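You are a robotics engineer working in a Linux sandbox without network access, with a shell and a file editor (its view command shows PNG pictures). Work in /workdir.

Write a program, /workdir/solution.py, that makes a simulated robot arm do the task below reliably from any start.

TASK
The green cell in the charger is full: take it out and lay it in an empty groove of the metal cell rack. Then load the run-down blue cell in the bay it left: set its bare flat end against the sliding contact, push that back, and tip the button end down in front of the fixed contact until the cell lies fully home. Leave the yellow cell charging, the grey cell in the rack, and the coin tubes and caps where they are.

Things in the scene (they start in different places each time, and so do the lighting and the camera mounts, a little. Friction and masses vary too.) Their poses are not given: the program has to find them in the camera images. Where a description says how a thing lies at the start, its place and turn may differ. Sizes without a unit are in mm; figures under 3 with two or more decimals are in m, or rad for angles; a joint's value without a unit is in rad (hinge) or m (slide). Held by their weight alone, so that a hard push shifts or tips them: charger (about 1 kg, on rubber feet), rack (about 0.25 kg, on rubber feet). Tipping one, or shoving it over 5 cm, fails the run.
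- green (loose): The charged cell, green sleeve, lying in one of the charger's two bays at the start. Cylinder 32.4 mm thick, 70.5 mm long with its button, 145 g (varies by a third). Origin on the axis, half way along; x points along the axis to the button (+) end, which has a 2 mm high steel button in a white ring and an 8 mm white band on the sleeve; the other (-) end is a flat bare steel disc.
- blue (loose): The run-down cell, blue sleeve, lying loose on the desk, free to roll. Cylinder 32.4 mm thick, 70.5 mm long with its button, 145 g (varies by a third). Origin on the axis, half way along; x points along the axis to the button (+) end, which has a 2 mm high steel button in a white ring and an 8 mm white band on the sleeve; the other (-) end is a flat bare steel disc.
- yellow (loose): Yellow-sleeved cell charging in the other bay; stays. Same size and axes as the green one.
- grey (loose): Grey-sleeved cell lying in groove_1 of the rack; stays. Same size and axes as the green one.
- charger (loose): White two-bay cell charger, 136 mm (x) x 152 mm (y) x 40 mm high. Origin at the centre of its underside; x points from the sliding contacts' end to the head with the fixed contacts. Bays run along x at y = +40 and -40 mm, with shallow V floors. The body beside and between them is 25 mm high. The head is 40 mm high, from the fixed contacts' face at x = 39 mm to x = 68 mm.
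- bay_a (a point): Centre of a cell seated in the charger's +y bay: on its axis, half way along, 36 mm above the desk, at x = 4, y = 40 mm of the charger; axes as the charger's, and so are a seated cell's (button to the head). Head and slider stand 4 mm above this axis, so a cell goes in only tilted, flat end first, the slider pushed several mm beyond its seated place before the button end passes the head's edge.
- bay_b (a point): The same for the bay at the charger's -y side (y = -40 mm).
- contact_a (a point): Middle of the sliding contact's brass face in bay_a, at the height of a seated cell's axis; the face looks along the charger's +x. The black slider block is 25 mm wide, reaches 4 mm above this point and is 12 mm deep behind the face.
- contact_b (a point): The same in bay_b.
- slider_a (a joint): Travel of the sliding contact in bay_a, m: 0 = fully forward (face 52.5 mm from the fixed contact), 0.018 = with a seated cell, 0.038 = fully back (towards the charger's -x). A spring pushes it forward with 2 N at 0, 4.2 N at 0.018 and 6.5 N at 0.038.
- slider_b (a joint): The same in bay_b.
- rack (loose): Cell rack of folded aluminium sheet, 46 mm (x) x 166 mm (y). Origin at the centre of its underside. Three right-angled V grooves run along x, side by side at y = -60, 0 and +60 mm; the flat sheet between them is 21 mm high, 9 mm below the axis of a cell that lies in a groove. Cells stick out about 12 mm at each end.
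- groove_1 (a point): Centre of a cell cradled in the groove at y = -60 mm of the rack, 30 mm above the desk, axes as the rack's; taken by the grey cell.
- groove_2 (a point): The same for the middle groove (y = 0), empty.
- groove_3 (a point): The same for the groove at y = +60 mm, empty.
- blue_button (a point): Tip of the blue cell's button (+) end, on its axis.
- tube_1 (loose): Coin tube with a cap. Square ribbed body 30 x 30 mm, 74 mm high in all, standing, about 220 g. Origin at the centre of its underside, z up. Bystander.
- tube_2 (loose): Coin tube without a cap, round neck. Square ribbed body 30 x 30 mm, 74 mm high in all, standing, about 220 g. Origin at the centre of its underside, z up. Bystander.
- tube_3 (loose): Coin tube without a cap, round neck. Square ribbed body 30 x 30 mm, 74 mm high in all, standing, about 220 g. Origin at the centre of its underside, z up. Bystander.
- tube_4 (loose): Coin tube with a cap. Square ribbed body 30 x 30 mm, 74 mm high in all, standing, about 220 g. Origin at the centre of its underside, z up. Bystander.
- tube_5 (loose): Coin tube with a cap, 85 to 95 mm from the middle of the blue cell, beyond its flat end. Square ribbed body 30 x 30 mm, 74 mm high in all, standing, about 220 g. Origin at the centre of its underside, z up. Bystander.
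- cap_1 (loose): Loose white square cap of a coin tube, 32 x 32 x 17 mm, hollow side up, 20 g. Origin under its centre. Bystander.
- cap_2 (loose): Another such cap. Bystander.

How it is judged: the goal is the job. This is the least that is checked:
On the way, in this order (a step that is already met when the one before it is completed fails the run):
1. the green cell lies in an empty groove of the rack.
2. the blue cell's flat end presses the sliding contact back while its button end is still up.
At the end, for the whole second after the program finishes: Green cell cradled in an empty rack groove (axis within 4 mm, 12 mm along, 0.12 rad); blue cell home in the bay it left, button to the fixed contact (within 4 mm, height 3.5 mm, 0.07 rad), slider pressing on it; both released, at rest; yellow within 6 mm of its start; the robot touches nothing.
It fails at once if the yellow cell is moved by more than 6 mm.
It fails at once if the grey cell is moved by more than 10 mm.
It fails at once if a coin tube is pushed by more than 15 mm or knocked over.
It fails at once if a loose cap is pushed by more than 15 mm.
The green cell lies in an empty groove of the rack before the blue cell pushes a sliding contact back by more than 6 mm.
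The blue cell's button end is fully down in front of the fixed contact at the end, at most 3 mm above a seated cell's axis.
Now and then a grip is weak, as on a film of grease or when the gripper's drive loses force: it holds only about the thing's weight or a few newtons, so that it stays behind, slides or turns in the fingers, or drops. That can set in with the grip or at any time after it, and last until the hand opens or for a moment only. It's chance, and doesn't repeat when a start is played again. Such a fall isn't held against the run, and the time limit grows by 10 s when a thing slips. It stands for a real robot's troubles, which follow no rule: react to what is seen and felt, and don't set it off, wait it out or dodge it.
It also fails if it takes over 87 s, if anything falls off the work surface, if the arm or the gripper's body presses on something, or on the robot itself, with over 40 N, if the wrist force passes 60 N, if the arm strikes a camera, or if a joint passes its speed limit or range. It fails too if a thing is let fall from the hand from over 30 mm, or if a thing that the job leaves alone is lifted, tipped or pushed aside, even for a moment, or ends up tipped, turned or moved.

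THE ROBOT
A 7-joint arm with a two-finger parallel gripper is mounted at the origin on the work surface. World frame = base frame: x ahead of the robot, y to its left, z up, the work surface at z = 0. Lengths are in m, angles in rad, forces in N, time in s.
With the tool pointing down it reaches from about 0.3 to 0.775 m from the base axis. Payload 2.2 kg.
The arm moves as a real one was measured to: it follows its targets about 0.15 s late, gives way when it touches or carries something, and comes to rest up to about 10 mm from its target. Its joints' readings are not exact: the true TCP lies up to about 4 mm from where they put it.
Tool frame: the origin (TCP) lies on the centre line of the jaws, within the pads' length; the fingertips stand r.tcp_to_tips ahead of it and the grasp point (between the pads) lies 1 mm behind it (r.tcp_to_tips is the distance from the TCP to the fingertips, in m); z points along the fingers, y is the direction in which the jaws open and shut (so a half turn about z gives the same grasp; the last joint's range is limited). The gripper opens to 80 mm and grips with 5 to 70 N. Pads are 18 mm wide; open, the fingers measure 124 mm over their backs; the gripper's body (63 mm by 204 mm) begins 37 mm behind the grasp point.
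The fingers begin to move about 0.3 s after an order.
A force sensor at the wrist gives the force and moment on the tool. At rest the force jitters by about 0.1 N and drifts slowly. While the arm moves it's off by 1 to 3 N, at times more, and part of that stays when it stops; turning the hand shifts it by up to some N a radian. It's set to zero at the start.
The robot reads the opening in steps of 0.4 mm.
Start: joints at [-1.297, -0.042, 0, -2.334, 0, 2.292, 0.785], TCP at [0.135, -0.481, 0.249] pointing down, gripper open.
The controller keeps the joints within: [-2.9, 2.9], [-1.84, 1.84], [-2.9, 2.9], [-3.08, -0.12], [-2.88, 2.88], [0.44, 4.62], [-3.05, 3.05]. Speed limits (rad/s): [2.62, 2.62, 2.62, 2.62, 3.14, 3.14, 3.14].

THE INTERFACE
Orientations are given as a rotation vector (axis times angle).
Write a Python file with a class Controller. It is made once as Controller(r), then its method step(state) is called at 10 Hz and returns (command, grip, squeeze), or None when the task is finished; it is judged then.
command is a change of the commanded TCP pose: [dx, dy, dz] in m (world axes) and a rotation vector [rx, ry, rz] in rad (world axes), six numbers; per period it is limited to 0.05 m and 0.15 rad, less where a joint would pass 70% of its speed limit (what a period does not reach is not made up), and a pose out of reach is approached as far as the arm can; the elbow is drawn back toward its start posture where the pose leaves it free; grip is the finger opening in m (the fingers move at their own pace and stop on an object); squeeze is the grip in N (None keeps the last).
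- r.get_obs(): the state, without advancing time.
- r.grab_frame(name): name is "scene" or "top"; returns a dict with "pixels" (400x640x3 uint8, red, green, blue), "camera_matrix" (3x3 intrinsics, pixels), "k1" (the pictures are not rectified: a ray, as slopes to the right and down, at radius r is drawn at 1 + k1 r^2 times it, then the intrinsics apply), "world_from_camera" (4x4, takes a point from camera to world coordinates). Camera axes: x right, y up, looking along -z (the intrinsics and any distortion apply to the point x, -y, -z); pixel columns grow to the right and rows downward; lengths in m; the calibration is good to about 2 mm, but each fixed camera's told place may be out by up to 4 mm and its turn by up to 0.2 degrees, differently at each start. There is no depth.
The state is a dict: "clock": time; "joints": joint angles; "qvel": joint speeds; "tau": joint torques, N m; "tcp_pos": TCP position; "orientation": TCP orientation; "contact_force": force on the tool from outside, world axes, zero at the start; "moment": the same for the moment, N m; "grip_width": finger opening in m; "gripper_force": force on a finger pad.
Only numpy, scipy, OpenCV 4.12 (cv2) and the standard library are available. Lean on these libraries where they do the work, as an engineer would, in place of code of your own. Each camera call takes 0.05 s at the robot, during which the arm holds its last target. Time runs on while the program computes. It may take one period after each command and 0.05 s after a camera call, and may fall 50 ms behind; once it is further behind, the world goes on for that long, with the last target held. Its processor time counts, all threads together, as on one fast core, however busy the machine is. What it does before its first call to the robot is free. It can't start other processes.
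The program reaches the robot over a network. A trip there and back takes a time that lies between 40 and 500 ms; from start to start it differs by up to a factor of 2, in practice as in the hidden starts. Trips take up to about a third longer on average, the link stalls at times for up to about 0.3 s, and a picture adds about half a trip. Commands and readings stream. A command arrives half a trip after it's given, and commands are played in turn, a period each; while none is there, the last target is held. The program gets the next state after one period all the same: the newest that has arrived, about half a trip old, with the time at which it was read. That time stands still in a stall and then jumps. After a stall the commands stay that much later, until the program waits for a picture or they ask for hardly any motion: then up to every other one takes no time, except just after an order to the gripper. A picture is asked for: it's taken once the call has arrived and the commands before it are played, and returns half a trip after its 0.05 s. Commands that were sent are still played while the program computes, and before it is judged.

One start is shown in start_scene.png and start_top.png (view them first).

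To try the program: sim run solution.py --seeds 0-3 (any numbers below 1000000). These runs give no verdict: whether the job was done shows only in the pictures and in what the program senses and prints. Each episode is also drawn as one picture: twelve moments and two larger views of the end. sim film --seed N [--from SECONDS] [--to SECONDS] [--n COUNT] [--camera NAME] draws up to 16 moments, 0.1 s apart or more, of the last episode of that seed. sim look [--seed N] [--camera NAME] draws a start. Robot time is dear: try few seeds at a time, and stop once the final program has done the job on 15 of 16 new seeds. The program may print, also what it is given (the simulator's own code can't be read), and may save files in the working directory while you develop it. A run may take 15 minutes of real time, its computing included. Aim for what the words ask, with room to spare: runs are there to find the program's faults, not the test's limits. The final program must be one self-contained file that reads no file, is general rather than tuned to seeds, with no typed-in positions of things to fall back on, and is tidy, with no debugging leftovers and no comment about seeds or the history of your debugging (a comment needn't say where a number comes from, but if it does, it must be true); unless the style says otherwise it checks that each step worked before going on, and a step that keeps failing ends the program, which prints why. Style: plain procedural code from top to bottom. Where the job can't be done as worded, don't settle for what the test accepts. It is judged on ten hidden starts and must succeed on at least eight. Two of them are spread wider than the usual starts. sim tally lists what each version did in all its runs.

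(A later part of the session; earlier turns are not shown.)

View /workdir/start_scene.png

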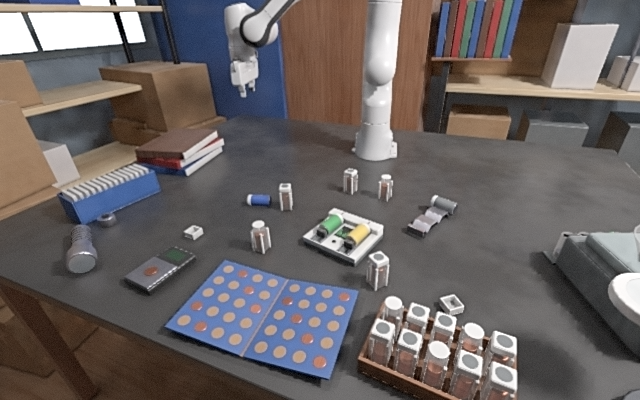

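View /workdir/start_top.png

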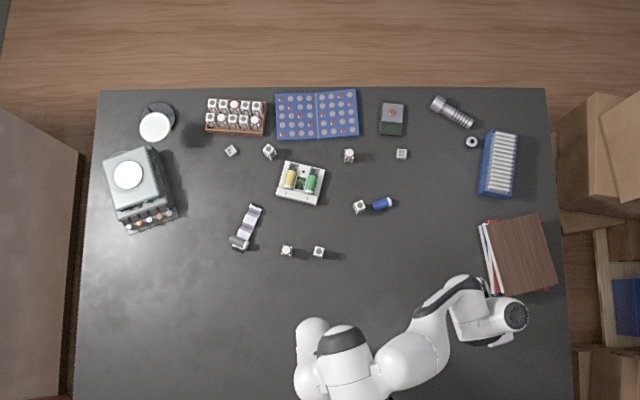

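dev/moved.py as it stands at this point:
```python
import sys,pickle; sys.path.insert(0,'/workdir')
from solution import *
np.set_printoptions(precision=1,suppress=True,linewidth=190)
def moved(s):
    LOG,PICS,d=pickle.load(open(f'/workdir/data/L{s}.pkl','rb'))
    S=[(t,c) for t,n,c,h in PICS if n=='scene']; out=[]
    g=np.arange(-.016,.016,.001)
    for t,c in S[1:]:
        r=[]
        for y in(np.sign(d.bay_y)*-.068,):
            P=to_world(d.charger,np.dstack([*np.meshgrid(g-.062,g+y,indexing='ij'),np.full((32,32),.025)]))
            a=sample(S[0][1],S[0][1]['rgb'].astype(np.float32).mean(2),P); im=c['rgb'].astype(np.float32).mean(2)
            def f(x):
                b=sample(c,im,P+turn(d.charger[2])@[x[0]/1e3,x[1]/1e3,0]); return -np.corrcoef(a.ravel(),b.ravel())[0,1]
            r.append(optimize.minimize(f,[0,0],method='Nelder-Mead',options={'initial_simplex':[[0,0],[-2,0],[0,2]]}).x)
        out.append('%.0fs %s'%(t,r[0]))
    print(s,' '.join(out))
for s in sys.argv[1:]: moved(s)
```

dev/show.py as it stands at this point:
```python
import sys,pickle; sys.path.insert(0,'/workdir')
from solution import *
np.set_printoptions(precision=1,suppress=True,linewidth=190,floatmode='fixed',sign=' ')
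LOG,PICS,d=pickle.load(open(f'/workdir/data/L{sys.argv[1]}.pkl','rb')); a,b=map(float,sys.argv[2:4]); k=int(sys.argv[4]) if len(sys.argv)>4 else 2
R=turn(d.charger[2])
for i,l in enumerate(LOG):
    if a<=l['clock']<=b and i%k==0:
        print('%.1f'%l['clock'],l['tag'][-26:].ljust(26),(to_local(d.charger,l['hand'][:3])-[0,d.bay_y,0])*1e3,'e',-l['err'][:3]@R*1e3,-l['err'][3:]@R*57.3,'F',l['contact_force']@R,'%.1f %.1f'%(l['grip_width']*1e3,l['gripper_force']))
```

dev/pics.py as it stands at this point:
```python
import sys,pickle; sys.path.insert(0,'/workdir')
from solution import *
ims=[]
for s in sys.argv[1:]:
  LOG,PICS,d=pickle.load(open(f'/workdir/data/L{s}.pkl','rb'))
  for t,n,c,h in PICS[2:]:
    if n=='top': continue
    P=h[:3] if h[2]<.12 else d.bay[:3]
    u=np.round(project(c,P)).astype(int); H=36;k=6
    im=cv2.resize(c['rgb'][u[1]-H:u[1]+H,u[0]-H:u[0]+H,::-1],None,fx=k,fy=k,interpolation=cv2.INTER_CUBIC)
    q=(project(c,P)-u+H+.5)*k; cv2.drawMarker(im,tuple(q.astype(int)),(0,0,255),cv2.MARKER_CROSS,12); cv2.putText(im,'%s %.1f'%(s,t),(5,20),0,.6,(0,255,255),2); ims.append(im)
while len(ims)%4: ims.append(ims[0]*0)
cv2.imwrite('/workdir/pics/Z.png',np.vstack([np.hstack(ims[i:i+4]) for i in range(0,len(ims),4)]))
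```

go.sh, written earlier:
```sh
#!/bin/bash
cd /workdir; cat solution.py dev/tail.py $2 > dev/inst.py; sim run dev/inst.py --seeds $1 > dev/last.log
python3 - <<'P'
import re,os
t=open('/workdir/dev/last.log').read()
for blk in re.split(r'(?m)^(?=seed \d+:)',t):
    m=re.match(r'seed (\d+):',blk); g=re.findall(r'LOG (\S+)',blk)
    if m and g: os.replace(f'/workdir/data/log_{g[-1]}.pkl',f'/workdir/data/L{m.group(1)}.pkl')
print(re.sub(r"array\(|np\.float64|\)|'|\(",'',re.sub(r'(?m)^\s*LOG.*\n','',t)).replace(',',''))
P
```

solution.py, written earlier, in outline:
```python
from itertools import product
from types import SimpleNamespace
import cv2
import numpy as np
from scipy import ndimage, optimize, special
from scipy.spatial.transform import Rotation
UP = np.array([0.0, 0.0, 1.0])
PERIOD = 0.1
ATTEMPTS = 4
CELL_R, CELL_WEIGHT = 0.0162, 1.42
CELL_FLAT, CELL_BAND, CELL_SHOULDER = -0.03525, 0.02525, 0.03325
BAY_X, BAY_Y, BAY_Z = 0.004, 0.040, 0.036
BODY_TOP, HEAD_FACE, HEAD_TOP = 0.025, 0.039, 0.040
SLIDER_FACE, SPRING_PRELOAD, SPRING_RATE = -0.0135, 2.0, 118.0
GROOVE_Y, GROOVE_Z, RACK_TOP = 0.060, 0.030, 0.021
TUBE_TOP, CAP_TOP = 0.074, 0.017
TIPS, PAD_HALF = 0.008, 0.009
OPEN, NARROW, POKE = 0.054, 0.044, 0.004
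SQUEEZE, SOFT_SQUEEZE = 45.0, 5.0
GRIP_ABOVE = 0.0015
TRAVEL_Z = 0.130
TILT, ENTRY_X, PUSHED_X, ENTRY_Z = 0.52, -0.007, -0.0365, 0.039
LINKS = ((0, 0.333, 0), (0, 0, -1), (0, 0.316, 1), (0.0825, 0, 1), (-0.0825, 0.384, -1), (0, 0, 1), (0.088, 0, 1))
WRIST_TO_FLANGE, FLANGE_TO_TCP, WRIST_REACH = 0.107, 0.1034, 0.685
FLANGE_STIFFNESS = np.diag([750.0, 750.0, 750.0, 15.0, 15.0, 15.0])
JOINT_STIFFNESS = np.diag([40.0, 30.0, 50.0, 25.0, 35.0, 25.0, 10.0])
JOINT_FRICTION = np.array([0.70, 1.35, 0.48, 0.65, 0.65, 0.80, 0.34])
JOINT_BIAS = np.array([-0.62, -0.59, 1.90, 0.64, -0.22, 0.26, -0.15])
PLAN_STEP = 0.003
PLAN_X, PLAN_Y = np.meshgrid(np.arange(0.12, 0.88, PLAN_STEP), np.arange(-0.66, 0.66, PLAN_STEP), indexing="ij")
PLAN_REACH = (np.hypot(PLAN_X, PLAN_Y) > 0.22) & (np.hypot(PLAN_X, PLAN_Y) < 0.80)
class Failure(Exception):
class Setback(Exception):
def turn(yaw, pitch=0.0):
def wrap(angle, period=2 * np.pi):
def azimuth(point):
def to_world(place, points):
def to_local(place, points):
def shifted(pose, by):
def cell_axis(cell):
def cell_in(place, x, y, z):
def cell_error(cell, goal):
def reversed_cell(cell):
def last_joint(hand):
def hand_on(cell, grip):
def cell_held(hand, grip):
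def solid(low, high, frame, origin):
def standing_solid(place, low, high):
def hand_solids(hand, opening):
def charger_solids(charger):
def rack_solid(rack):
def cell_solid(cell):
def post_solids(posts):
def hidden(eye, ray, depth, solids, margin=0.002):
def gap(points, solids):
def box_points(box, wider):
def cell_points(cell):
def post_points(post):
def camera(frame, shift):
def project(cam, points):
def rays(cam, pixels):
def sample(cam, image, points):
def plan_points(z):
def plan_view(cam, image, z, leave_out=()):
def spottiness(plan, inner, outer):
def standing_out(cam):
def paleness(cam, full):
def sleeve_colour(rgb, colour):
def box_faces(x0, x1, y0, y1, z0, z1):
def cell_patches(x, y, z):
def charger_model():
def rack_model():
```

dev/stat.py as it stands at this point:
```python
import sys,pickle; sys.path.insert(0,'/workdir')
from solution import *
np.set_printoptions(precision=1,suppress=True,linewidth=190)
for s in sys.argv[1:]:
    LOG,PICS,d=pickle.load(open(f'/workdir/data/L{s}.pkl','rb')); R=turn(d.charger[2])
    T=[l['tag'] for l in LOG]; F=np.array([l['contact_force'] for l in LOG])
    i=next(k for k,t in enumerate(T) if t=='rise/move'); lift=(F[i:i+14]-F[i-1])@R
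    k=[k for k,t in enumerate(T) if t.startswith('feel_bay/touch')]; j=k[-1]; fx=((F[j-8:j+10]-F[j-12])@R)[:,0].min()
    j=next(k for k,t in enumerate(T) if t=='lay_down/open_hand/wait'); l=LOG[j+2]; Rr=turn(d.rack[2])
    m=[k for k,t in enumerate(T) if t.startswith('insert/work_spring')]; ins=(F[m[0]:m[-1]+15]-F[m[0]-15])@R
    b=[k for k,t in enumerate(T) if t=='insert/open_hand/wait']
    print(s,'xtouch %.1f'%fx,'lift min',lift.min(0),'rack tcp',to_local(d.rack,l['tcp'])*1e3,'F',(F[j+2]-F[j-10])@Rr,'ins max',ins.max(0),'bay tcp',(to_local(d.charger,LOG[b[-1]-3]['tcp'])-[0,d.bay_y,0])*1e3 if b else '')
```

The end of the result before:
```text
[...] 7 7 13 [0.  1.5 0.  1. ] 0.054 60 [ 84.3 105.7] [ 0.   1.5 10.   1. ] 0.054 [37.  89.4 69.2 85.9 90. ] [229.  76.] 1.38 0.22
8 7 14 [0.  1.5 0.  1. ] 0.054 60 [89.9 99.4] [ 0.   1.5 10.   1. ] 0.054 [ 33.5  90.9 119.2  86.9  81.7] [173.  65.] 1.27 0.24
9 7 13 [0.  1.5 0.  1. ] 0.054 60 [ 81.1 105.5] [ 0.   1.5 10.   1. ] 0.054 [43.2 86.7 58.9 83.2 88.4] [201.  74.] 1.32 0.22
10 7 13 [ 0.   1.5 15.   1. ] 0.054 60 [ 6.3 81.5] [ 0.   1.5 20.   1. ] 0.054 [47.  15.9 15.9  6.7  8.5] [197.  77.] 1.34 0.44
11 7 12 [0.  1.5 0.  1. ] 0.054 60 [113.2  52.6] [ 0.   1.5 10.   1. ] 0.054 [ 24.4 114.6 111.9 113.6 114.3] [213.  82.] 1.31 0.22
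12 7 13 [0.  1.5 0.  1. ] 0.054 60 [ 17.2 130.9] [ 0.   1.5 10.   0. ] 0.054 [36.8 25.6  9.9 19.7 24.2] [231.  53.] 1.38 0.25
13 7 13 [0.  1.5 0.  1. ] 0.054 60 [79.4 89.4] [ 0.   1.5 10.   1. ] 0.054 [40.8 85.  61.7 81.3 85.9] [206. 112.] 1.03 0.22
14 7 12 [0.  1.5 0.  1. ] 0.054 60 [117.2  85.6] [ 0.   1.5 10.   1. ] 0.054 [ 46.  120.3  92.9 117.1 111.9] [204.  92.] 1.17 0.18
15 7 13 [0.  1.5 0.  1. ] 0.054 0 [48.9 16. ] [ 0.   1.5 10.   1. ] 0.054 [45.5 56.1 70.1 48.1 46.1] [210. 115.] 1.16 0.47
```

```bash
cd /workdir; sed -i "s/t.startswith('insert/t.endswith('XX') or t.startswith('carry_blue\/insert/; s/t=='insert\/open/t=='carry_blue\/insert\/open/" dev/stat.py; dev/go.sh 0,15 dev/inj1.py
```

```text
seed 0: ran 68.23 s 1.25 s of it while the program computed
  peaks forces smoothed over 0.04 s; joint_speed as a share of its limit: {wrist_N: 12.4 joint_speed: 0.65}
  printed:
      0.0 survey lag 0.49 chg [ 585.7  -63.7 -202.4] rack [399.6 435.2 286.9] blue [ 527.4 -275.3   16.2   36.     0. ] tubes 7 12
      0.0 choose_grip [0.  1.5 0.  1. ] 0.054
     11.7 feel_bay offset [-2.6 -1.2  1.8]
     14.1   inhand green [-4.  -0.7  1.7 -0.4] 0.94
     14.7 INJECT travel/move
    Attempt 1: the green cell slipped out of the fingers.
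     18.2 look_for green [337.8  81.3 -13.8 -45.4   0. ]
     18.2 cradled False [338.1  77.3   0.  -45.7   0. ] 0.98
    The green cell does not lie in a groove yet.
     18.2 choose_grip [27.   1.5 30.   0. ] 0.044
     38.8 look_for green [-0.8  0.5  3.2  8.  -1.5]
     38.8 cradled True [2.4 1.2 0.  0.  0. ] 0.99
    The green cell lies in the rack.
     40.8 look_for blue [-30.6 177.8 -19.8  58.4   0. ]
     40.8 choose_grip [ 0.   1.5 10.   0. ] 0.054
     54.3   inhand blue [-2.2 -3.7  6.4  0.3] 0.93
     60.1   ws along -2.3 e [-1.3  2.   1.9]
     66.1 look_for blue [-1.  -0.   1.   1.3  0.3]
     66.1 charger moved [ 0.2 -0.  -0.3] blue [-1.1  0.   1.   1.6  0.3]
    The blue cell is home.
seed 15: ran 66.52 s 0.98 s of it while the program computed
  peaks forces smoothed over 0.04 s; joint_speed as a share of its limit: {wrist_N: 13.56 joint_speed: 0.69}
  printed:
      0.0 survey lag 0.48 chg [502.9 -36.3 158.8] rack [ 434.5 -262.1   13.5] blue [481.4 309.   16.2 173.5  -0. ] tubes 7 13
      0.0 choose_grip [0.  1.5 0.  1. ] 0.054
     12.9 feel_bay offset [0.5 4.7 1.4]
     15.5   inhand green [-2.3 -2.6  3.2 -0.9] 0.99
     15.5   inhand green [ 10.3  -2.7 -47.   -0.3] 0.97
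     23.3 look_for green [-0.3 -1.4 -0.9 -0.2 -1.1]
     23.3 cradled True [-0.9 -0.7  0.  -1.9  0. ] 0.99
    The green cell lies in the rack.
     23.3 look_for blue [ 140.6 -274.2  -19.8   14.7   -0. ]
     23.3 choose_grip [ 0.   1.5 10.   1. ] 0.054
     31.5 INJECT carry_blue/insert/travel/move
    Attempt 1: the blue cell slipped out of the fingers.
     35.5 look_for blue [ 92.  -50.8 -19.8   6.2  -0. ]
     35.5 charger moved [-0.5  0.   0.2] blue [ 91.3 -51.2 -19.8   6.1  -0. ]
     35.5 choose_grip [ 0.   1.5 10.   1. ] 0.054
     45.2   inhand blue [ 2.  -0.9 -0.7 -0.6] 0.99
     50.8   ws along 0.1 e [ 0.  -0.7  1. ]
     56.8 look_for blue [-1.4 -0.7  2.5 -1.3 -2. ]
     56.8 charger moved [ 0.2  0.5 -0. ] blue [-1.3 -0.1  2.5 -1.3 -2. ]
     62.2 press_down True
     64.5 look_for blue [-1.1 -0.1  2.3 -0.9 -1.4]
     64.5 charger moved [ 0.2 -0.3 -0. ] blue [-0.8 -0.3  2.3 -0.9 -1.4]
    The blue cell is home.
seed 0 drawn picture: /workdir/pics/film_43_0.png
seed 15 drawn picture: /workdir/pics/film_43_15.png
2 run
```

```bash
cd /workdir; cat > dev/zb.py <<'E'
import sys,pickle,time; sys.path.insert(0,'/workdir')
from solution import *
np.set_printoptions(precision=1,suppress=True,linewidth=220);U=np.array([1e3,1e3,1e3,57.3,57.3])
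for s in (0,1,2,3,6,7,10,12,15):
    LOG,PICS,d=pickle.load(open(f'/workdir/data/L{s}.pkl','rb'))
    get=lambda P:[dict(p[2],rgb=p[2]['rgb'].astype(np.float32)) for p in P]
    g=fit_raised_cell(get(PICS[:2]),'green',d.bay,d.cover)[0]; b=find_cell(get(PICS[-2:]),'blue',d.supports,d.cover); y=fit_raised_cell(get(PICS[-2:]),'yellow',d.cells['yellow'],d.cover)[0]
    print(s,'green',cell_error(g,d.bay)*U,'blue',cell_error(b,d.bay)*U,'yellow',cell_error(y,d.cells['yellow'])*U)
E
python3 dev/zb.py
```

```text
0 green [-1.2 -0.8  1.  -0.2 -1.2] blue [-1.1  0.   1.   1.6  0.3] yellow [-0.2 -0.5  0.1  0.6 -1.9]
1 green [-0.1  0.3 -1.3  1.2 -0.4] blue [-1.7  0.8 -1.3  0.7 -0.1] yellow [ 0.5  0.6 -1.1  0.9  1.1]
2 green [-0.4 -0.8  0.1  2.  -2.9] blue [-0.5 -0.4  0.3  2.5 -1.8] yellow [ 0.3 -0.3  0.1  0.5 -0.6]
3 green [ 4.   0.4 -0.9  0.8  0.5] blue [ 1.7  0.  -0.7  1.5 -1. ] yellow [ 1.8 -0.3 -0.5  1.2  3.1]
6 green [-0.1  0.1  0.6  1.2 -1.4] blue [-1.6 -1.5  1.5  0.7 -1.6] yellow [ 0.1 -0.8  1.5  0.8 -0.3]
7 green [ 0.8 -0.4  0.2  0.9  0.2] blue [-0.1 -1.1  1.3  0.9 -1.7] yellow [ 0.4 -1.1  1.3 -0.5  0.1]
10 green [-0.8  0.9  0.9  2.  -2.3] blue [-1.5 -0.7  1.2  1.6 -2.2] yellow [-0.6  0.   1.2  0.7 -0.8]
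12 green [ 0.2  1.7  0.2  1.6 -1.8] blue [-1.2 -1.3  1.9  2.  -2.4] yellow [0.6 0.3 0.9 0.1 0.7]
15 green [-0.4  1.4  0.9  3.1 -2.3] blue [-0.8 -0.3  2.3 -0.9 -1.4] yellow [-0.1 -0.   1.7  0.2 -1.1]
```

```bash
cd /workdir; python3 dev/moved.py 3 12 15 0 7; python3 dev/show.py 3 51.5 57.5 2; python3 dev/pics.py 3
```

```text
3 16s [-0.1 -0.1] 24s [ 0. -0.] 24s [0.2 0.1] 37s [0.  0.1] 38s [0.1 0.1] 48s [0.1 0.1] 59s [-0.   0.1]
12 16s [-0.1 -0. ] 20s [0.3 0.1] 21s [0.3 0.1] 38s [-0.1  0. ] 39s [-0.1  0. ] 40s [-0.1  0. ] 52s [-0.   0.1] 64s [0. 0.]
15 16s [-0.3  0.4] 23s [-0.1  0.4] 23s [-0.1  0.4] 35s [-0.   0.4] 36s [-0.   0.4] 45s [-0.2 -0.1] 57s [0.  0.3] 65s [0.1 0.5]
0 14s [-0.  -0.1] 17s [ 0. -0.] 18s [-0.1 -0.1] 39s [ 0. -0.] 40s [ 0.1 -0. ] 41s [ 0. -0.] 54s [ 0.  -0.1] 66s [-0.1 -0.1]
7 17s [-0.2 -0. ] 18s [-0.2 -0. ] 27s [-0.2 -0. ] 28s [-0.2 -0. ] 36s [-0.7 -0.8] 43s [-0.2 -0. ] 44s [-0.2 -0. ] 45s [-0.2 -0. ] 57s [-1.  -0.2] 59s [-0.2 -0. ] 60s [-0.2 -0. ] 68s [-1.6 -0.5] 80s [-0.1 -0.1]
51.6 carry_blue/insert/touch    [ 28.3   1.1  60.3] e [ 1.5 -0.1 -0.9] [ 0.5 -0.1  0.3] F [ 0.4 -0.1 -1.6] 31.8 44.4
51.8 carry_blue/insert/touch    [ 25.5   1.0  60.3] e [ 4.3  0.3 -1.1] [ 0.7 -0.1  0.4] F [ 0.6  0.1 -1.3] 31.8 44.4
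52.0 carry_blue/insert/touch    [ 22.6   1.0  60.3] e [ 6.1 -0.0 -0.6] [ 0.3 -0.1  0.1] F [ 0.7 -0.1 -1.1] 31.8 44.4
52.2 rt/work_spring/work_spring [ 19.4   0.8  60.6] e [ 8.3  0.1 -0.3] [ 0.1 -0.1  0.2] F [ 2.9 -0.3 -0.6] 31.8 44.4
52.4 rt/work_spring/work_spring [ 13.0   0.6  61.2] e [12.0  1.0 -0.1] [ 0.1 -0.1  0.3] F [ 4.2 -0.6 -0.8] 31.8 44.4
52.6 rt/work_spring/work_spring [  6.5   0.4  61.7] e [12.9  1.2 -0.7] [ 0.1  0.2  0.3] F [ 3.8 -1.0 -0.1] 31.8 44.4
52.8 rt/work_spring/work_spring [  3.3   0.3  62.0] e [ 9.9  1.3 -0.7] [ 0.2  0.3  0.4] F [ 4.0 -0.5 -0.3] 31.8 44.4
53.0 e/insert/come_to_rest/wait [  3.3   0.3  62.0] e [ 3.4  1.3 -0.4] [ 0.3  0.3  0.5] F [ 4.3 -0.7 -0.3] 31.8 44.4
53.2 e/insert/come_to_rest/wait [  3.3   0.3  62.0] e [-0.3  1.2 -0.5] [ 0.3  0.2  0.5] F [ 5.2 -0.7  0.9] 31.8 44.3
53.4 y_blue/insert/come_to_rest [  3.3   0.3  62.0] e [-0.6  1.1 -0.5] [ 0.3  0.2  0.5] F [ 5.6 -0.0  1.2] 31.8 44.3
53.6 rt/work_spring/work_spring [  4.4   0.3  60.2] e [-1.8  1.1  1.3] [ 0.4 -2.6  0.5] F [ 5.4 -0.1  1.1] 31.8 44.3
53.8 rt/work_spring/work_spring [  6.5   0.4  56.3] e [-3.9  1.0  5.2] [ 0.7 -8.0  0.5] F [ 5.2  0.2  1.1] 31.8 44.3
54.0 rt/work_spring/work_spring [  8.3   0.5  52.2] e [-5.8  0.5  7.0] [  0.7 -11.3   0.3] F [ 6.1  2.3  2.5] 31.8 44.3
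54.2 rt/work_spring/work_spring [  9.7   0.5  48.1] e [-4.5 -0.0  6.4] [  0.5 -11.7  -0.1] F [ 5.2 -0.7  1.9] 31.8 44.3
54.4 rt/work_spring/work_spring [ 10.7   0.6  43.8] e [-1.1  0.3  8.4] [  0.7 -12.0  -0.1] F [ 4.5 -0.4 -1.9] 31.8 44.3
54.6 rt/work_spring/work_spring [ 11.2   0.6  40.2] e [ 1.2  0.6  9.9] [  0.5 -11.2  -0.3] F [ 5.3  1.7  1.3] 31.8 44.3
54.8 e/insert/come_to_rest/wait [ 11.3   0.6  39.5] e [ 1.7 -0.9  3.2] [ 0.0 -6.7  0.2] F [ 4.5  0.5  0.0] 31.8 44.3
55.0 e/insert/come_to_rest/wait [ 11.3   0.6  39.5] e [ 2.1 -1.3 -0.4] [-0.6 -2.3 -0.3] F [ 6.1  2.1  1.4] 31.8 44.3
55.2 e/insert/come_to_rest/wait [ 11.3   0.6  39.5] e [ 1.6 -1.7 -1.3] [-0.9 -0.5 -1.1] F [ 5.2  0.6  0.2] 31.8 44.3
55.4 rt/work_spring/work_spring [ 11.7   0.6  39.3] e [ 0.9 -1.6 -0.9] [-0.8 -0.4 -1.1] F [ 5.2 -0.8 -1.1] 31.8 44.3
55.6 rt/work_spring/work_spring [ 13.6   0.7  38.7] e [-1.0 -1.7 -0.3] [-0.6 -0.3 -1.1] F [ 5.0 -0.1 -1.5] 31.8 44.3
55.8 carry_blue/insert/touch    [ 14.0   0.7  37.3] e [-1.4 -1.8  1.1] [-0.5 -0.3 -1.1] F [ 4.5  0.3 -1.5] 31.8 44.3
56.0 carry_blue/insert/touch    [ 14.0   0.7  34.9] e [-0.7 -1.9  3.4] [-0.4 -0.3 -1.2] F [ 3.8  0.4 -0.7] 31.8 44.3
56.2 carry_blue/insert/give_way [ 14.0   0.7  38.0] e [-0.3 -1.9  0.0] [-0.5 -0.2 -1.2] F [ 5.9  1.3  1.8] 31.8 44.3
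56.4 blue/insert/open_hand/wait [ 14.0   0.7  38.0] e [-0.6 -1.6 -0.2] [-0.7 -0.0 -1.0] F [ 5.9  1.4  4.1] 31.8 44.3
56.6 blue/insert/open_hand/wait [ 14.0   0.7  38.0] e [-0.7 -0.7 -0.3] [-0.4  0.0 -0.4] F [ 4.9 -1.1 -0.2] 31.8 44.3
56.8 blue/insert/open_hand/wait [ 14.0   0.7  38.0] e [-0.4 -0.4 -0.5] [-0.0 -0.1 -0.0] F [ 0.6  0.3 -0.4] 33.6 0.0
57.0 tand_back/travel/rise/move [ 14.0   0.7  49.0] e [ -0.0  -0.4 -11.9] [ 0.1 -0.2  0.1] F [ 0.6 -0.1  0.3] 43.5 0.0
57.2 tand_back/travel/rise/move [ 14.0   0.7  74.8] e [  0.1  -0.7 -37.7] [ 0.2 -0.1  0.1] F [ 0.8  0.1 -0.1] 43.8 0.0
57.4 tand_back/travel/rise/move [  14.0    0.7  107.9] e [ -2.5   0.0 -64.2] [ 0.3  0.2  0.1] F [ 1.0  0.2 -1.4] 43.8 0.0
```

```bash
cd /workdir && wc -l solution.py && sed -n 1,420p solution.py
```

```bash
cd /workdir && sed -n 420,800p solution.py
```

```bash
cd /workdir && sed -n 800,1200p solution.py; cat dev/go.sh; cat dev/tail.py
```

```text
1202 solution.py
"""Moves the green cell from the charger to the rack, then loads the blue cell in the bay it left.

Things are found by fitting their known shapes to the two cameras' pictures. The arm is registered to the
pictures by touching the green cell and the charger's head. Every step is checked by touch or by sight; a
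cell that slipped is looked for and gripped anew.

Steps are generators that yield one command per period. Poses are arrays:
  place  (x, y, yaw)            a thing standing on the desk
  cell   (x, y, z, yaw, pitch)  a cell's middle, and the heading and rise of its button end
  hand   (x, y, z, yaw, lean)   the TCP, and the heading and rise of the tool's x axis
  grip   (along, above, angle, flip)  where the TCP lies on a cell, how far the hand leans towards the
                                      button end, and whether it is turned by half a turn
"""
from itertools import product
from types import SimpleNamespace

import cv2
import numpy as np
from scipy import ndimage, optimize, special
from scipy.spatial.transform import Rotation

cv2.setNumThreads(1)
UP = np.array([0.0, 0.0, 1.0])
PERIOD = 0.1
ATTEMPTS = 4

# Cell, along its axis from its middle (+ is the button end).
CELL_R, CELL_WEIGHT = 0.0162, 1.42
CELL_FLAT, CELL_BAND, CELL_SHOULDER = -0.03525, 0.02525, 0.03325
# Charger and rack, in their own frames.
BAY_X, BAY_Y, BAY_Z = 0.004, 0.040, 0.036
BODY_TOP, HEAD_FACE, HEAD_TOP = 0.025, 0.039, 0.040
SLIDER_FACE, SPRING_PRELOAD, SPRING_RATE = -0.0135, 2.0, 118.0
GROOVE_Y, GROOVE_Z, RACK_TOP = 0.060, 0.030, 0.021
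TUBE_TOP, CAP_TOP = 0.074, 0.017

# Gripper.
TIPS, PAD_HALF = 0.008, 0.009
OPEN, NARROW, POKE = 0.054, 0.044, 0.004
SQUEEZE, SOFT_SQUEEZE = 45.0, 5.0
GRIP_ABOVE = 0.0015
TRAVEL_Z = 0.130

# Loading: the cell's tilt, and the x and z of its flat end's middle in the charger's frame.
TILT, ENTRY_X, PUSHED_X, ENTRY_Z = 0.52, -0.007, -0.0365, 0.039

# Arm: modified Denavit-Hartenberg rows (a, d, alpha in quarter turns), and a spring-and-friction model
# of how it gives way, with friction and bias torques fitted to its rest errors in free moves.
LINKS = ((0, 0.333, 0), (0, 0, -1), (0, 0.316, 1), (0.0825, 0, 1), (-0.0825, 0.384, -1), (0, 0, 1), (0.088, 0, 1))
WRIST_TO_FLANGE, FLANGE_TO_TCP, WRIST_REACH = 0.107, 0.1034, 0.685
FLANGE_STIFFNESS = np.diag([750.0, 750.0, 750.0, 15.0, 15.0, 15.0])
JOINT_STIFFNESS = np.diag([40.0, 30.0, 50.0, 25.0, 35.0, 25.0, 10.0])
JOINT_FRICTION = np.array([0.70, 1.35, 0.48, 0.65, 0.65, 0.80, 0.34])
JOINT_BIAS = np.array([-0.62, -0.59, 1.90, 0.64, -0.22, 0.26, -0.15])

# Plan views cover the arm's reach in front of its base.
PLAN_STEP = 0.003
PLAN_X, PLAN_Y = np.meshgrid(np.arange(0.12, 0.88, PLAN_STEP), np.arange(-0.66, 0.66, PLAN_STEP), indexing="ij")
PLAN_REACH = (np.hypot(PLAN_X, PLAN_Y) > 0.22) & (np.hypot(PLAN_X, PLAN_Y) < 0.80)


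class Failure(Exception):
    """The job cannot go on; the message says why."""


class Setback(Exception):
    """One attempt at a step went wrong; the message says how."""


# ---------------------------------------------------------------- geometry

def turn(yaw, pitch=0.0):
    """Frame whose x axis heads along yaw and is raised by pitch."""
    c, s, cp, sp = np.cos(yaw), np.sin(yaw), np.cos(pitch), np.sin(pitch)
    return np.array([[c * cp, -s, -c * sp], [s * cp, c, -s * sp], [sp, 0.0, cp]])


def wrap(angle, period=2 * np.pi):
    return (angle + period / 2) % period - period / 2


def azimuth(point):
    return np.arctan2(point[1], point[0])


def to_world(place, points):
    return np.asarray(points, float) @ turn(place[2]).T + [place[0], place[1], 0.0]


def to_local(place, points):
    return (np.asarray(points, float) - [place[0], place[1], 0.0]) @ turn(place[2])


def shifted(pose, by):
    return pose + np.r_[by, 0.0, 0.0]


def cell_axis(cell):
    return turn(cell[3], cell[4])[:, 0]


def cell_in(place, x, y, z):
    """A level cell that lies along a place's x axis."""
    return np.r_[to_world(place, [x, y, z]), place[2], 0.0]


def cell_error(cell, goal):
    """How far a cell is from a level goal: along, across, up, in yaw (either way round) and in pitch."""
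    return np.r_[(cell[:3] - goal[:3]) @ turn(goal[3]), wrap(cell[3] - goal[3], np.pi), cell[4]]


def reversed_cell(cell):
    """The cell whose sleeve fills the same space, with the button at the other end."""
    return np.r_[cell[:3] + cell_axis(cell) * (CELL_FLAT + CELL_BAND), cell[3] + np.pi, -cell[4]]


def last_joint(hand):
    """Angle of the arm's last joint, nearly, at a hand pose."""
    return np.pi / 4 + azimuth(hand) - hand[3]


def hand_on(cell, grip):
    """Pose of the hand that holds a cell, with its yaw wound into the last joint's range."""
    along, above, angle, flip = grip
    hand = np.r_[cell[:3] + turn(cell[3], cell[4]) @ [along, 0.0, above],
                 cell[3] + flip * np.pi, (1 - 2 * flip) * (cell[4] - angle)]
    hand[3] += last_joint(hand) - wrap(last_joint(hand))
    return hand


def cell_held(hand, grip):
    along, above, angle, flip = grip
    yaw, pitch = hand[3] - flip * np.pi, (1 - 2 * flip) * hand[4] + angle
    return np.r_[hand[:3] - turn(yaw, pitch) @ [along, 0.0, above], yaw, pitch]


# ---------------------------------------------------------------- solids

def solid(low, high, frame, origin):
    """A box between two corners given in a frame, as (centre, axes, half sizes)."""
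    low, high = np.array(low), np.array(high)
    return frame @ (low + high) / 2 + origin, frame, (high - low) / 2


def standing_solid(place, low, high):
    return solid(low, high, turn(place[2]), (place[0], place[1], 0.0))


def hand_solids(hand, opening):
    frame = turn(hand[3], hand[4])
    parts = [((-0.0315, -0.102, 0.038), (0.0315, 0.102, 0.130))]
    for thick, z0, z1 in ((0.012, -TIPS, 0.012), (0.022, 0.012, 0.038)):
        parts.append(((-PAD_HALF, opening / 2, z0), (PAD_HALF, opening / 2 + thick, z1)))
        parts.append(((-PAD_HALF, -opening / 2 - thick, z0), (PAD_HALF, -opening / 2, z1)))
    return [solid(low, high, frame, hand[:3]) for low, high in parts]


def charger_solids(charger):
    return [standing_solid(charger, (-0.068, -0.076, 0.0), (0.068, 0.076, BODY_TOP)),
            standing_solid(charger, (HEAD_FACE, -0.076, 0.0), (0.068, 0.076, HEAD_TOP))]


def rack_solid(rack):
    return standing_solid(rack, (-0.023, -0.083, 0.0), (0.023, 0.083, RACK_TOP))


def cell_solid(cell):
    return solid((CELL_FLAT, -CELL_R, -CELL_R), (-CELL_FLAT, CELL_R, CELL_R), turn(cell[3], cell[4]), cell[:3])


def post_solids(posts):
    return [standing_solid((x, y, 0.0), (-0.019, -0.019, 0.0), (0.019, 0.019, top)) for x, y, top in posts]


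def hidden(eye, ray, depth, solids, margin=0.002):
    """Which rays from the eye meet one of the solids before the given depth."""
    blocked = np.zeros(len(ray), bool)
    for centre, axes, half in solids:
        start, slope = (eye - centre) @ axes, ray @ axes + 1e-12
        a, b = (-half - margin - start) / slope, (half + margin - start) / slope
        enter, leave = np.minimum(a, b).max(1), np.maximum(a, b).min(1)
        blocked |= (enter < leave) & (enter < depth)
    return blocked


def gap(points, solids):
    """Least distance from the points to the solids; negative if one lies inside."""
    least = np.inf
    for centre, axes, half in solids:
        out = abs((points - centre) @ axes) - half
        distance = np.linalg.norm(np.maximum(out, 0), axis=1) + np.minimum(out.max(1), 0)
        least = min(least, distance.min(initial=np.inf))
    return least


def box_points(box, wider):
    """Points that fill a standing box, widened on its four sides."""
    centre, axes, half = box
    x, y = (np.linspace(-h - wider, h + wider, int(h / 0.004) + 3) for h in half[:2])
    z = np.arange(half[2], -half[2], -0.009)
    return np.stack(np.meshgrid(x, y, z), -1).reshape(-1, 3) @ axes.T + centre


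def cell_points(cell):
    """Points on the upper half of a cell."""
    points = [(s, CELL_R * np.cos(a), CELL_R * np.sin(a))
              for s in np.linspace(CELL_FLAT, -CELL_FLAT, 7) for a in np.linspace(0, np.pi, 9)]
    return np.array(points) @ turn(cell[3], cell[4]).T + cell[:3]


def post_points(post):
    """Points on the top and sides of a tube or cap, whichever way it is turned."""
    rings = [(0.008, 0.0)] + [(0.021, -down) for down in np.arange(0.0, post[2], 0.011)]
    return np.array([(r * np.cos(a), r * np.sin(a), z) for r, z in rings
                     for a in np.linspace(0, 2 * np.pi, 16, endpoint=False)]) + post


# ---------------------------------------------------------------- cameras

def camera(frame, shift):
    pose = np.asarray(frame["world_from_camera"])
    return {"rgb": frame["pixels"].astype(np.float32), "K": np.asarray(frame["camera_matrix"]),
            "k1": frame["k1"], "R": pose[:3, :3] * [1, -1, -1], "at": pose[:3, 3] + shift}


def project(cam, points):
    local = (points - cam["at"]) @ cam["R"]
    slope = local[..., :2] / local[..., 2:]
    slope = slope * (1 + cam["k1"] * (slope ** 2).sum(-1, keepdims=True))
    return slope * np.diag(cam["K"])[:2] + cam["K"][:2, 2]


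def rays(cam, pixels):
    drawn = (pixels - cam["K"][:2, 2]) / np.diag(cam["K"])[:2]
    slope = drawn
    for _ in range(5):
        slope = drawn / (1 + cam["k1"] * (slope ** 2).sum(-1, keepdims=True))
    ray = np.concatenate([slope, np.ones_like(slope[..., :1])], -1) @ cam["R"].T
    return ray / np.linalg.norm(ray, axis=-1, keepdims=True)


def sample(cam, image, points):
    """Values of an image at a two-dimensional array of world points."""
    pixels = project(cam, points).astype(np.float32)
    return cv2.remap(image, pixels, None, cv2.INTER_LINEAR, borderMode=cv2.BORDER_REPLICATE)


def plan_points(z):
    return np.dstack([PLAN_X, PLAN_Y, np.full_like(PLAN_X, z)])


def plan_view(cam, image, z, leave_out=()):
    """An image as seen from straight above if all in it lay at height z, blank where it shows given solids."""
    points = plan_points(z)
    plan = sample(cam, image, points)
    for box in leave_out:
        near = np.hypot(PLAN_X - box[0][0], PLAN_Y - box[0][1]) < np.linalg.norm(box[2]) + 0.03
        plan[near] *= ~hidden(cam["at"], points[near] - cam["at"], np.inf, [box], 0.005)
    return plan


def spottiness(plan, inner, outer):
    return cv2.GaussianBlur(plan, (0, 0), inner / PLAN_STEP) - cv2.GaussianBlur(plan, (0, 0), outer / PLAN_STEP)


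def standing_out(cam):
    """How much brighter each pixel is than the desk around it."""
    grey = cam["rgb"].mean(2)
    small = cv2.resize(grey, None, fx=0.25, fy=0.25, interpolation=cv2.INTER_AREA).astype(np.uint8)
    return grey - cv2.resize(cv2.medianBlur(small, 21), grey.shape[::-1])


def paleness(cam, full):
    """From 0 on the desk and on coloured things to 1 where a grey or white thing outshines the desk by full."""
    return np.clip(standing_out(cam) / full, 0, 1) * (np.ptp(cam["rgb"], axis=2) < 45)


def sleeve_colour(rgb, colour):
    r, g, b = np.moveaxis(rgb, -1, 0)
    excess = {"green": g - np.maximum(r, b), "yellow": np.minimum(r, g) - b, "blue": b - np.maximum(r, g)}
    return np.maximum(excess[colour], 0)


# ---------------------------------------------------------------- finding the charger, rack, tubes and caps

def box_faces(x0, x1, y0, y1, z0, z1):
    """Sides and top of a box, each listed anticlockwise as seen from outside."""
    ring = [(x0, y0), (x1, y0), (x1, y1), (x0, y1)]
    sides = [[(*a, z0), (*b, z0), (*b, z1), (*a, z1)] for a, b in zip(ring, ring[1:] + ring[:1])]
    return sides + [[(*a, z1) for a in ring]]


def cell_patches(x, y, z):
    """Sleeve, white end and flat end of a cell that lies along x."""
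    angles = np.linspace(0, 2 * np.pi, 12, endpoint=False)
    rings = [[(x + s, y + CELL_R * np.cos(a), z + CELL_R * np.sin(a)) for a in angles]
             for s in (CELL_FLAT, CELL_BAND, CELL_SHOULDER)]
    sleeve, band = ([[a[i - 1], a[i], b[i], b[i - 1]] for i in range(12)] for a, b in zip(rings, rings[1:]))
    return [sleeve, band + [rings[2]], [rings[0][::-1]]]


def charger_model():
    """Patches of even colour, each a list of faces, in the order in which they cover each other."""
    body = box_faces(-0.068, 0.068, -0.076, 0.076, 0.0, BODY_TOP)
    head = box_faces(HEAD_FACE, 0.068, -0.076, 0.076, BODY_TOP, HEAD_TOP)
    display = box_faces(-0.014, 0.033, -0.015, 0.015, BODY_TOP, BODY_TOP)[-1:]
    patches = [[face] for face in body + head + display]
    for y in (-BAY_Y, BAY_Y):
        track = box_faces(-0.063, -0.020, y - 0.017, y + 0.017, BODY_TOP, BODY_TOP)[-1:]
        slider = box_faces(-0.0435, -0.0315, y - 0.0125, y + 0.0125, BODY_TOP, HEAD_TOP)
        patches += [track, *cell_patches(BAY_X, y, BAY_Z), slider]
    return patches


def rack_model():
    depth = RACK_TOP - (GROOVE_Z - CELL_R * np.sqrt(2))
    profile = [(-0.083, 0.0), (-0.083, RACK_TOP)]
    for y in (-GROOVE_Y, 0.0, GROOVE_Y):
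        profile += [(y - depth, RACK_TOP), (y, RACK_TOP - depth), (y + depth, RACK_TOP)]
    profile += [(0.083, RACK_TOP), (0.083, 0.0)]
    faces = [[(-0.023, *a), (0.023, *a), (0.023, *b), (-0.023, *b)] for a, b in zip(profile, profile[1:])]
    faces.sort(key=lambda face: np.mean(face, 0)[2])
    return [[face] for face in faces] + cell_patches(0.0, -GROOVE_Y, GROOVE_Z)


def fit_model(cam, patches, start):
    """The place near start at which a model's patches are most even in colour, and the unevenness left."""
    zoom, unit = 3, np.array([0.001, 0.001, 0.015])
    eye = to_local(start, cam["at"])
    faces = [(label, np.array(face)) for label, patch in enumerate(patches, 1) for face in patch]
    faces = [(label, f) for label, f in faces if np.cross(f[1] - f[0], f[2] - f[1]) @ (eye - f[0]) > 0]
    corners = np.vstack([f for _, f in faces])
    ends = np.cumsum([0] + [len(f) for _, f in faces])
    outline = project(cam, to_world(start, corners))
    low, high = np.maximum(outline.min(0).astype(int) - 6, 0), outline.max(0).astype(int) + 7
    view = cv2.resize(cam["rgb"][low[1]:high[1], low[0]:high[0]], None, fx=zoom, fy=zoom)

    def paint(place):
        drawn = (project(cam, to_world(place, corners)) - low + 0.5) * zoom - 0.5
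        drawn = np.round(drawn * 16).astype(np.int32)
        labels = np.zeros(view.shape[:2], np.uint8)
        for (label, _), a, b in zip(faces, ends, ends[1:]):
            cv2.fillConvexPoly(labels, drawn[a:b], label, cv2.LINE_4, 4)
        return labels

    near = np.flatnonzero(cv2.dilate(paint(start), np.ones((8 * zoom + 1,) * 2, np.uint8)))
    colours = np.sqrt(view.reshape(-1, 3)[near].astype(float)).T.copy()
    colours -= colours.mean(1, keepdims=True)
    total = (colours ** 2).sum()

    def unevenness(step):
        labels = paint(start + step * unit).ravel()[near].astype(np.intp)
        count = np.maximum(np.bincount(labels), 1)
        return 1 - sum((np.bincount(labels, c) ** 2 / count).sum() for c in colours) / total

    best = np.zeros(3)
    for size in (4.0, 1.5):
        simplex = best + size * (np.vstack([np.zeros(3), np.eye(3)]) - 0.25)
        fit = optimize.minimize(unevenness, best, method="Nelder-Mead",
                                options={"initial_simplex": simplex, "xatol": 0.2, "fatol": 1.0, "maxfev": 80})
        best = fit.x
    return start + best * unit, fit.fun


def sleeve_score(top, colour, z):
    """Plan view of how vivid a cell-sized spot of a sleeve's colour is."""
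    return spottiness(plan_view(top, sleeve_colour(top["rgb"], colour), z), 0.011, 0.035) * PLAN_REACH


def sleeve_spots(top, colour, z, count, vivid=0.0):
    """The best spots of a sleeve's colour that are at least half as vivid as the given and the best one."""
    score = sleeve_score(top, colour, z)
    peaks = (score == ndimage.maximum_filter(score, 15)) & (score >= 0.5 * max(score.max(), vivid))
    return plan_points(z)[peaks][np.argsort(-score[peaks])[:count], :2]


def find_charger(top):
    """The charger's place and the y of the green cell's bay in it."""
    pairs = product(*(sleeve_spots(top, colour, BAY_Z + 0.01, 3) for colour in ("green", "yellow")))
    pairs = [(green, yellow) for green, yellow in pairs if abs(np.linalg.norm(green - yellow) - 2 * BAY_Y) < 0.012]
    if not pairs:
        raise Failure("the green and yellow cells are not seen side by side")
    green, yellow = pairs[0]
    fits = []
    for side in (1, -1):
        start = np.r_[(green + yellow) / 2, azimuth(green - yellow) - side * np.pi / 2]
        fits.append((*fit_model(top, charger_model(), start), side * BAY_Y))
    place, _, bay_y = min(fits, key=lambda fit: fit[1])
    return place, bay_y


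def find_rack(top, charger):
    """Searches for pale strips of the rack's size with desk all round; fits the model to them both ways round."""
    plan = plan_view(top, paleness(top, 30), RACK_TOP, charger_solids(charger))[::2, ::2].copy()
    grid = np.arange(-20, 21) * 2 * PLAN_STEP
    points = np.dstack([*np.meshgrid(grid, grid, indexing="ij"), np.zeros((41, 41))])
    best = (-np.inf,)
    for yaw in np.arange(0, np.pi, np.pi / 30):
        x, y, _ = np.moveaxis(abs(points @ turn(yaw)), 2, 0)
        inside = (x < 0.023) & (y < 0.080)
        around = (x < 0.047) & (y < 0.104) & ((x > 0.027) | (y > 0.086))
        kernel = (inside / inside.sum() - around / around.sum()).astype(np.float32)
        score = cv2.filter2D(plan, -1, kernel) * PLAN_REACH[::2, ::2]
        i, j = np.unravel_index(np.argmax(score), score.shape)
        best = max(best, (score[i, j], PLAN_X[2 * i, 0], PLAN_Y[0, 2 * j], yaw))
    if best[0] < 0.3:
        raise Failure("the rack is not seen")
    fits = [fit_model(top, rack_model(), np.array(best[1:]) + [0, 0, half]) for half in (0, np.pi)]
    return min(fits, key=lambda fit: fit[1])[0]


def find_posts(top, scene, known):
    """Coin tubes and caps as (x, y, height): small pale spots on the bare desk beside the known solids. A spot
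    counts as a cap only if the scene camera sees plain desk at some height where a tube would be."""
    z = 0.053
    score = spottiness(plan_view(top, paleness(top, 60), z, known), 0.010, 0.040)
    on_blue = plan_view(top, np.float32(sleeve_colour(top["rgb"], "blue") > 20), z, known)
    peaks = (score == ndimage.maximum_filter(score, 9)) & (score > 0.35) & PLAN_REACH
    peaks &= cv2.GaussianBlur(on_blue, (0, 0), 0.015 / PLAN_STEP) < 0.25
    edges = cv2.morphologyEx(scene["rgb"].mean(2), cv2.MORPH_GRADIENT, np.ones((3, 3), np.uint8))
```

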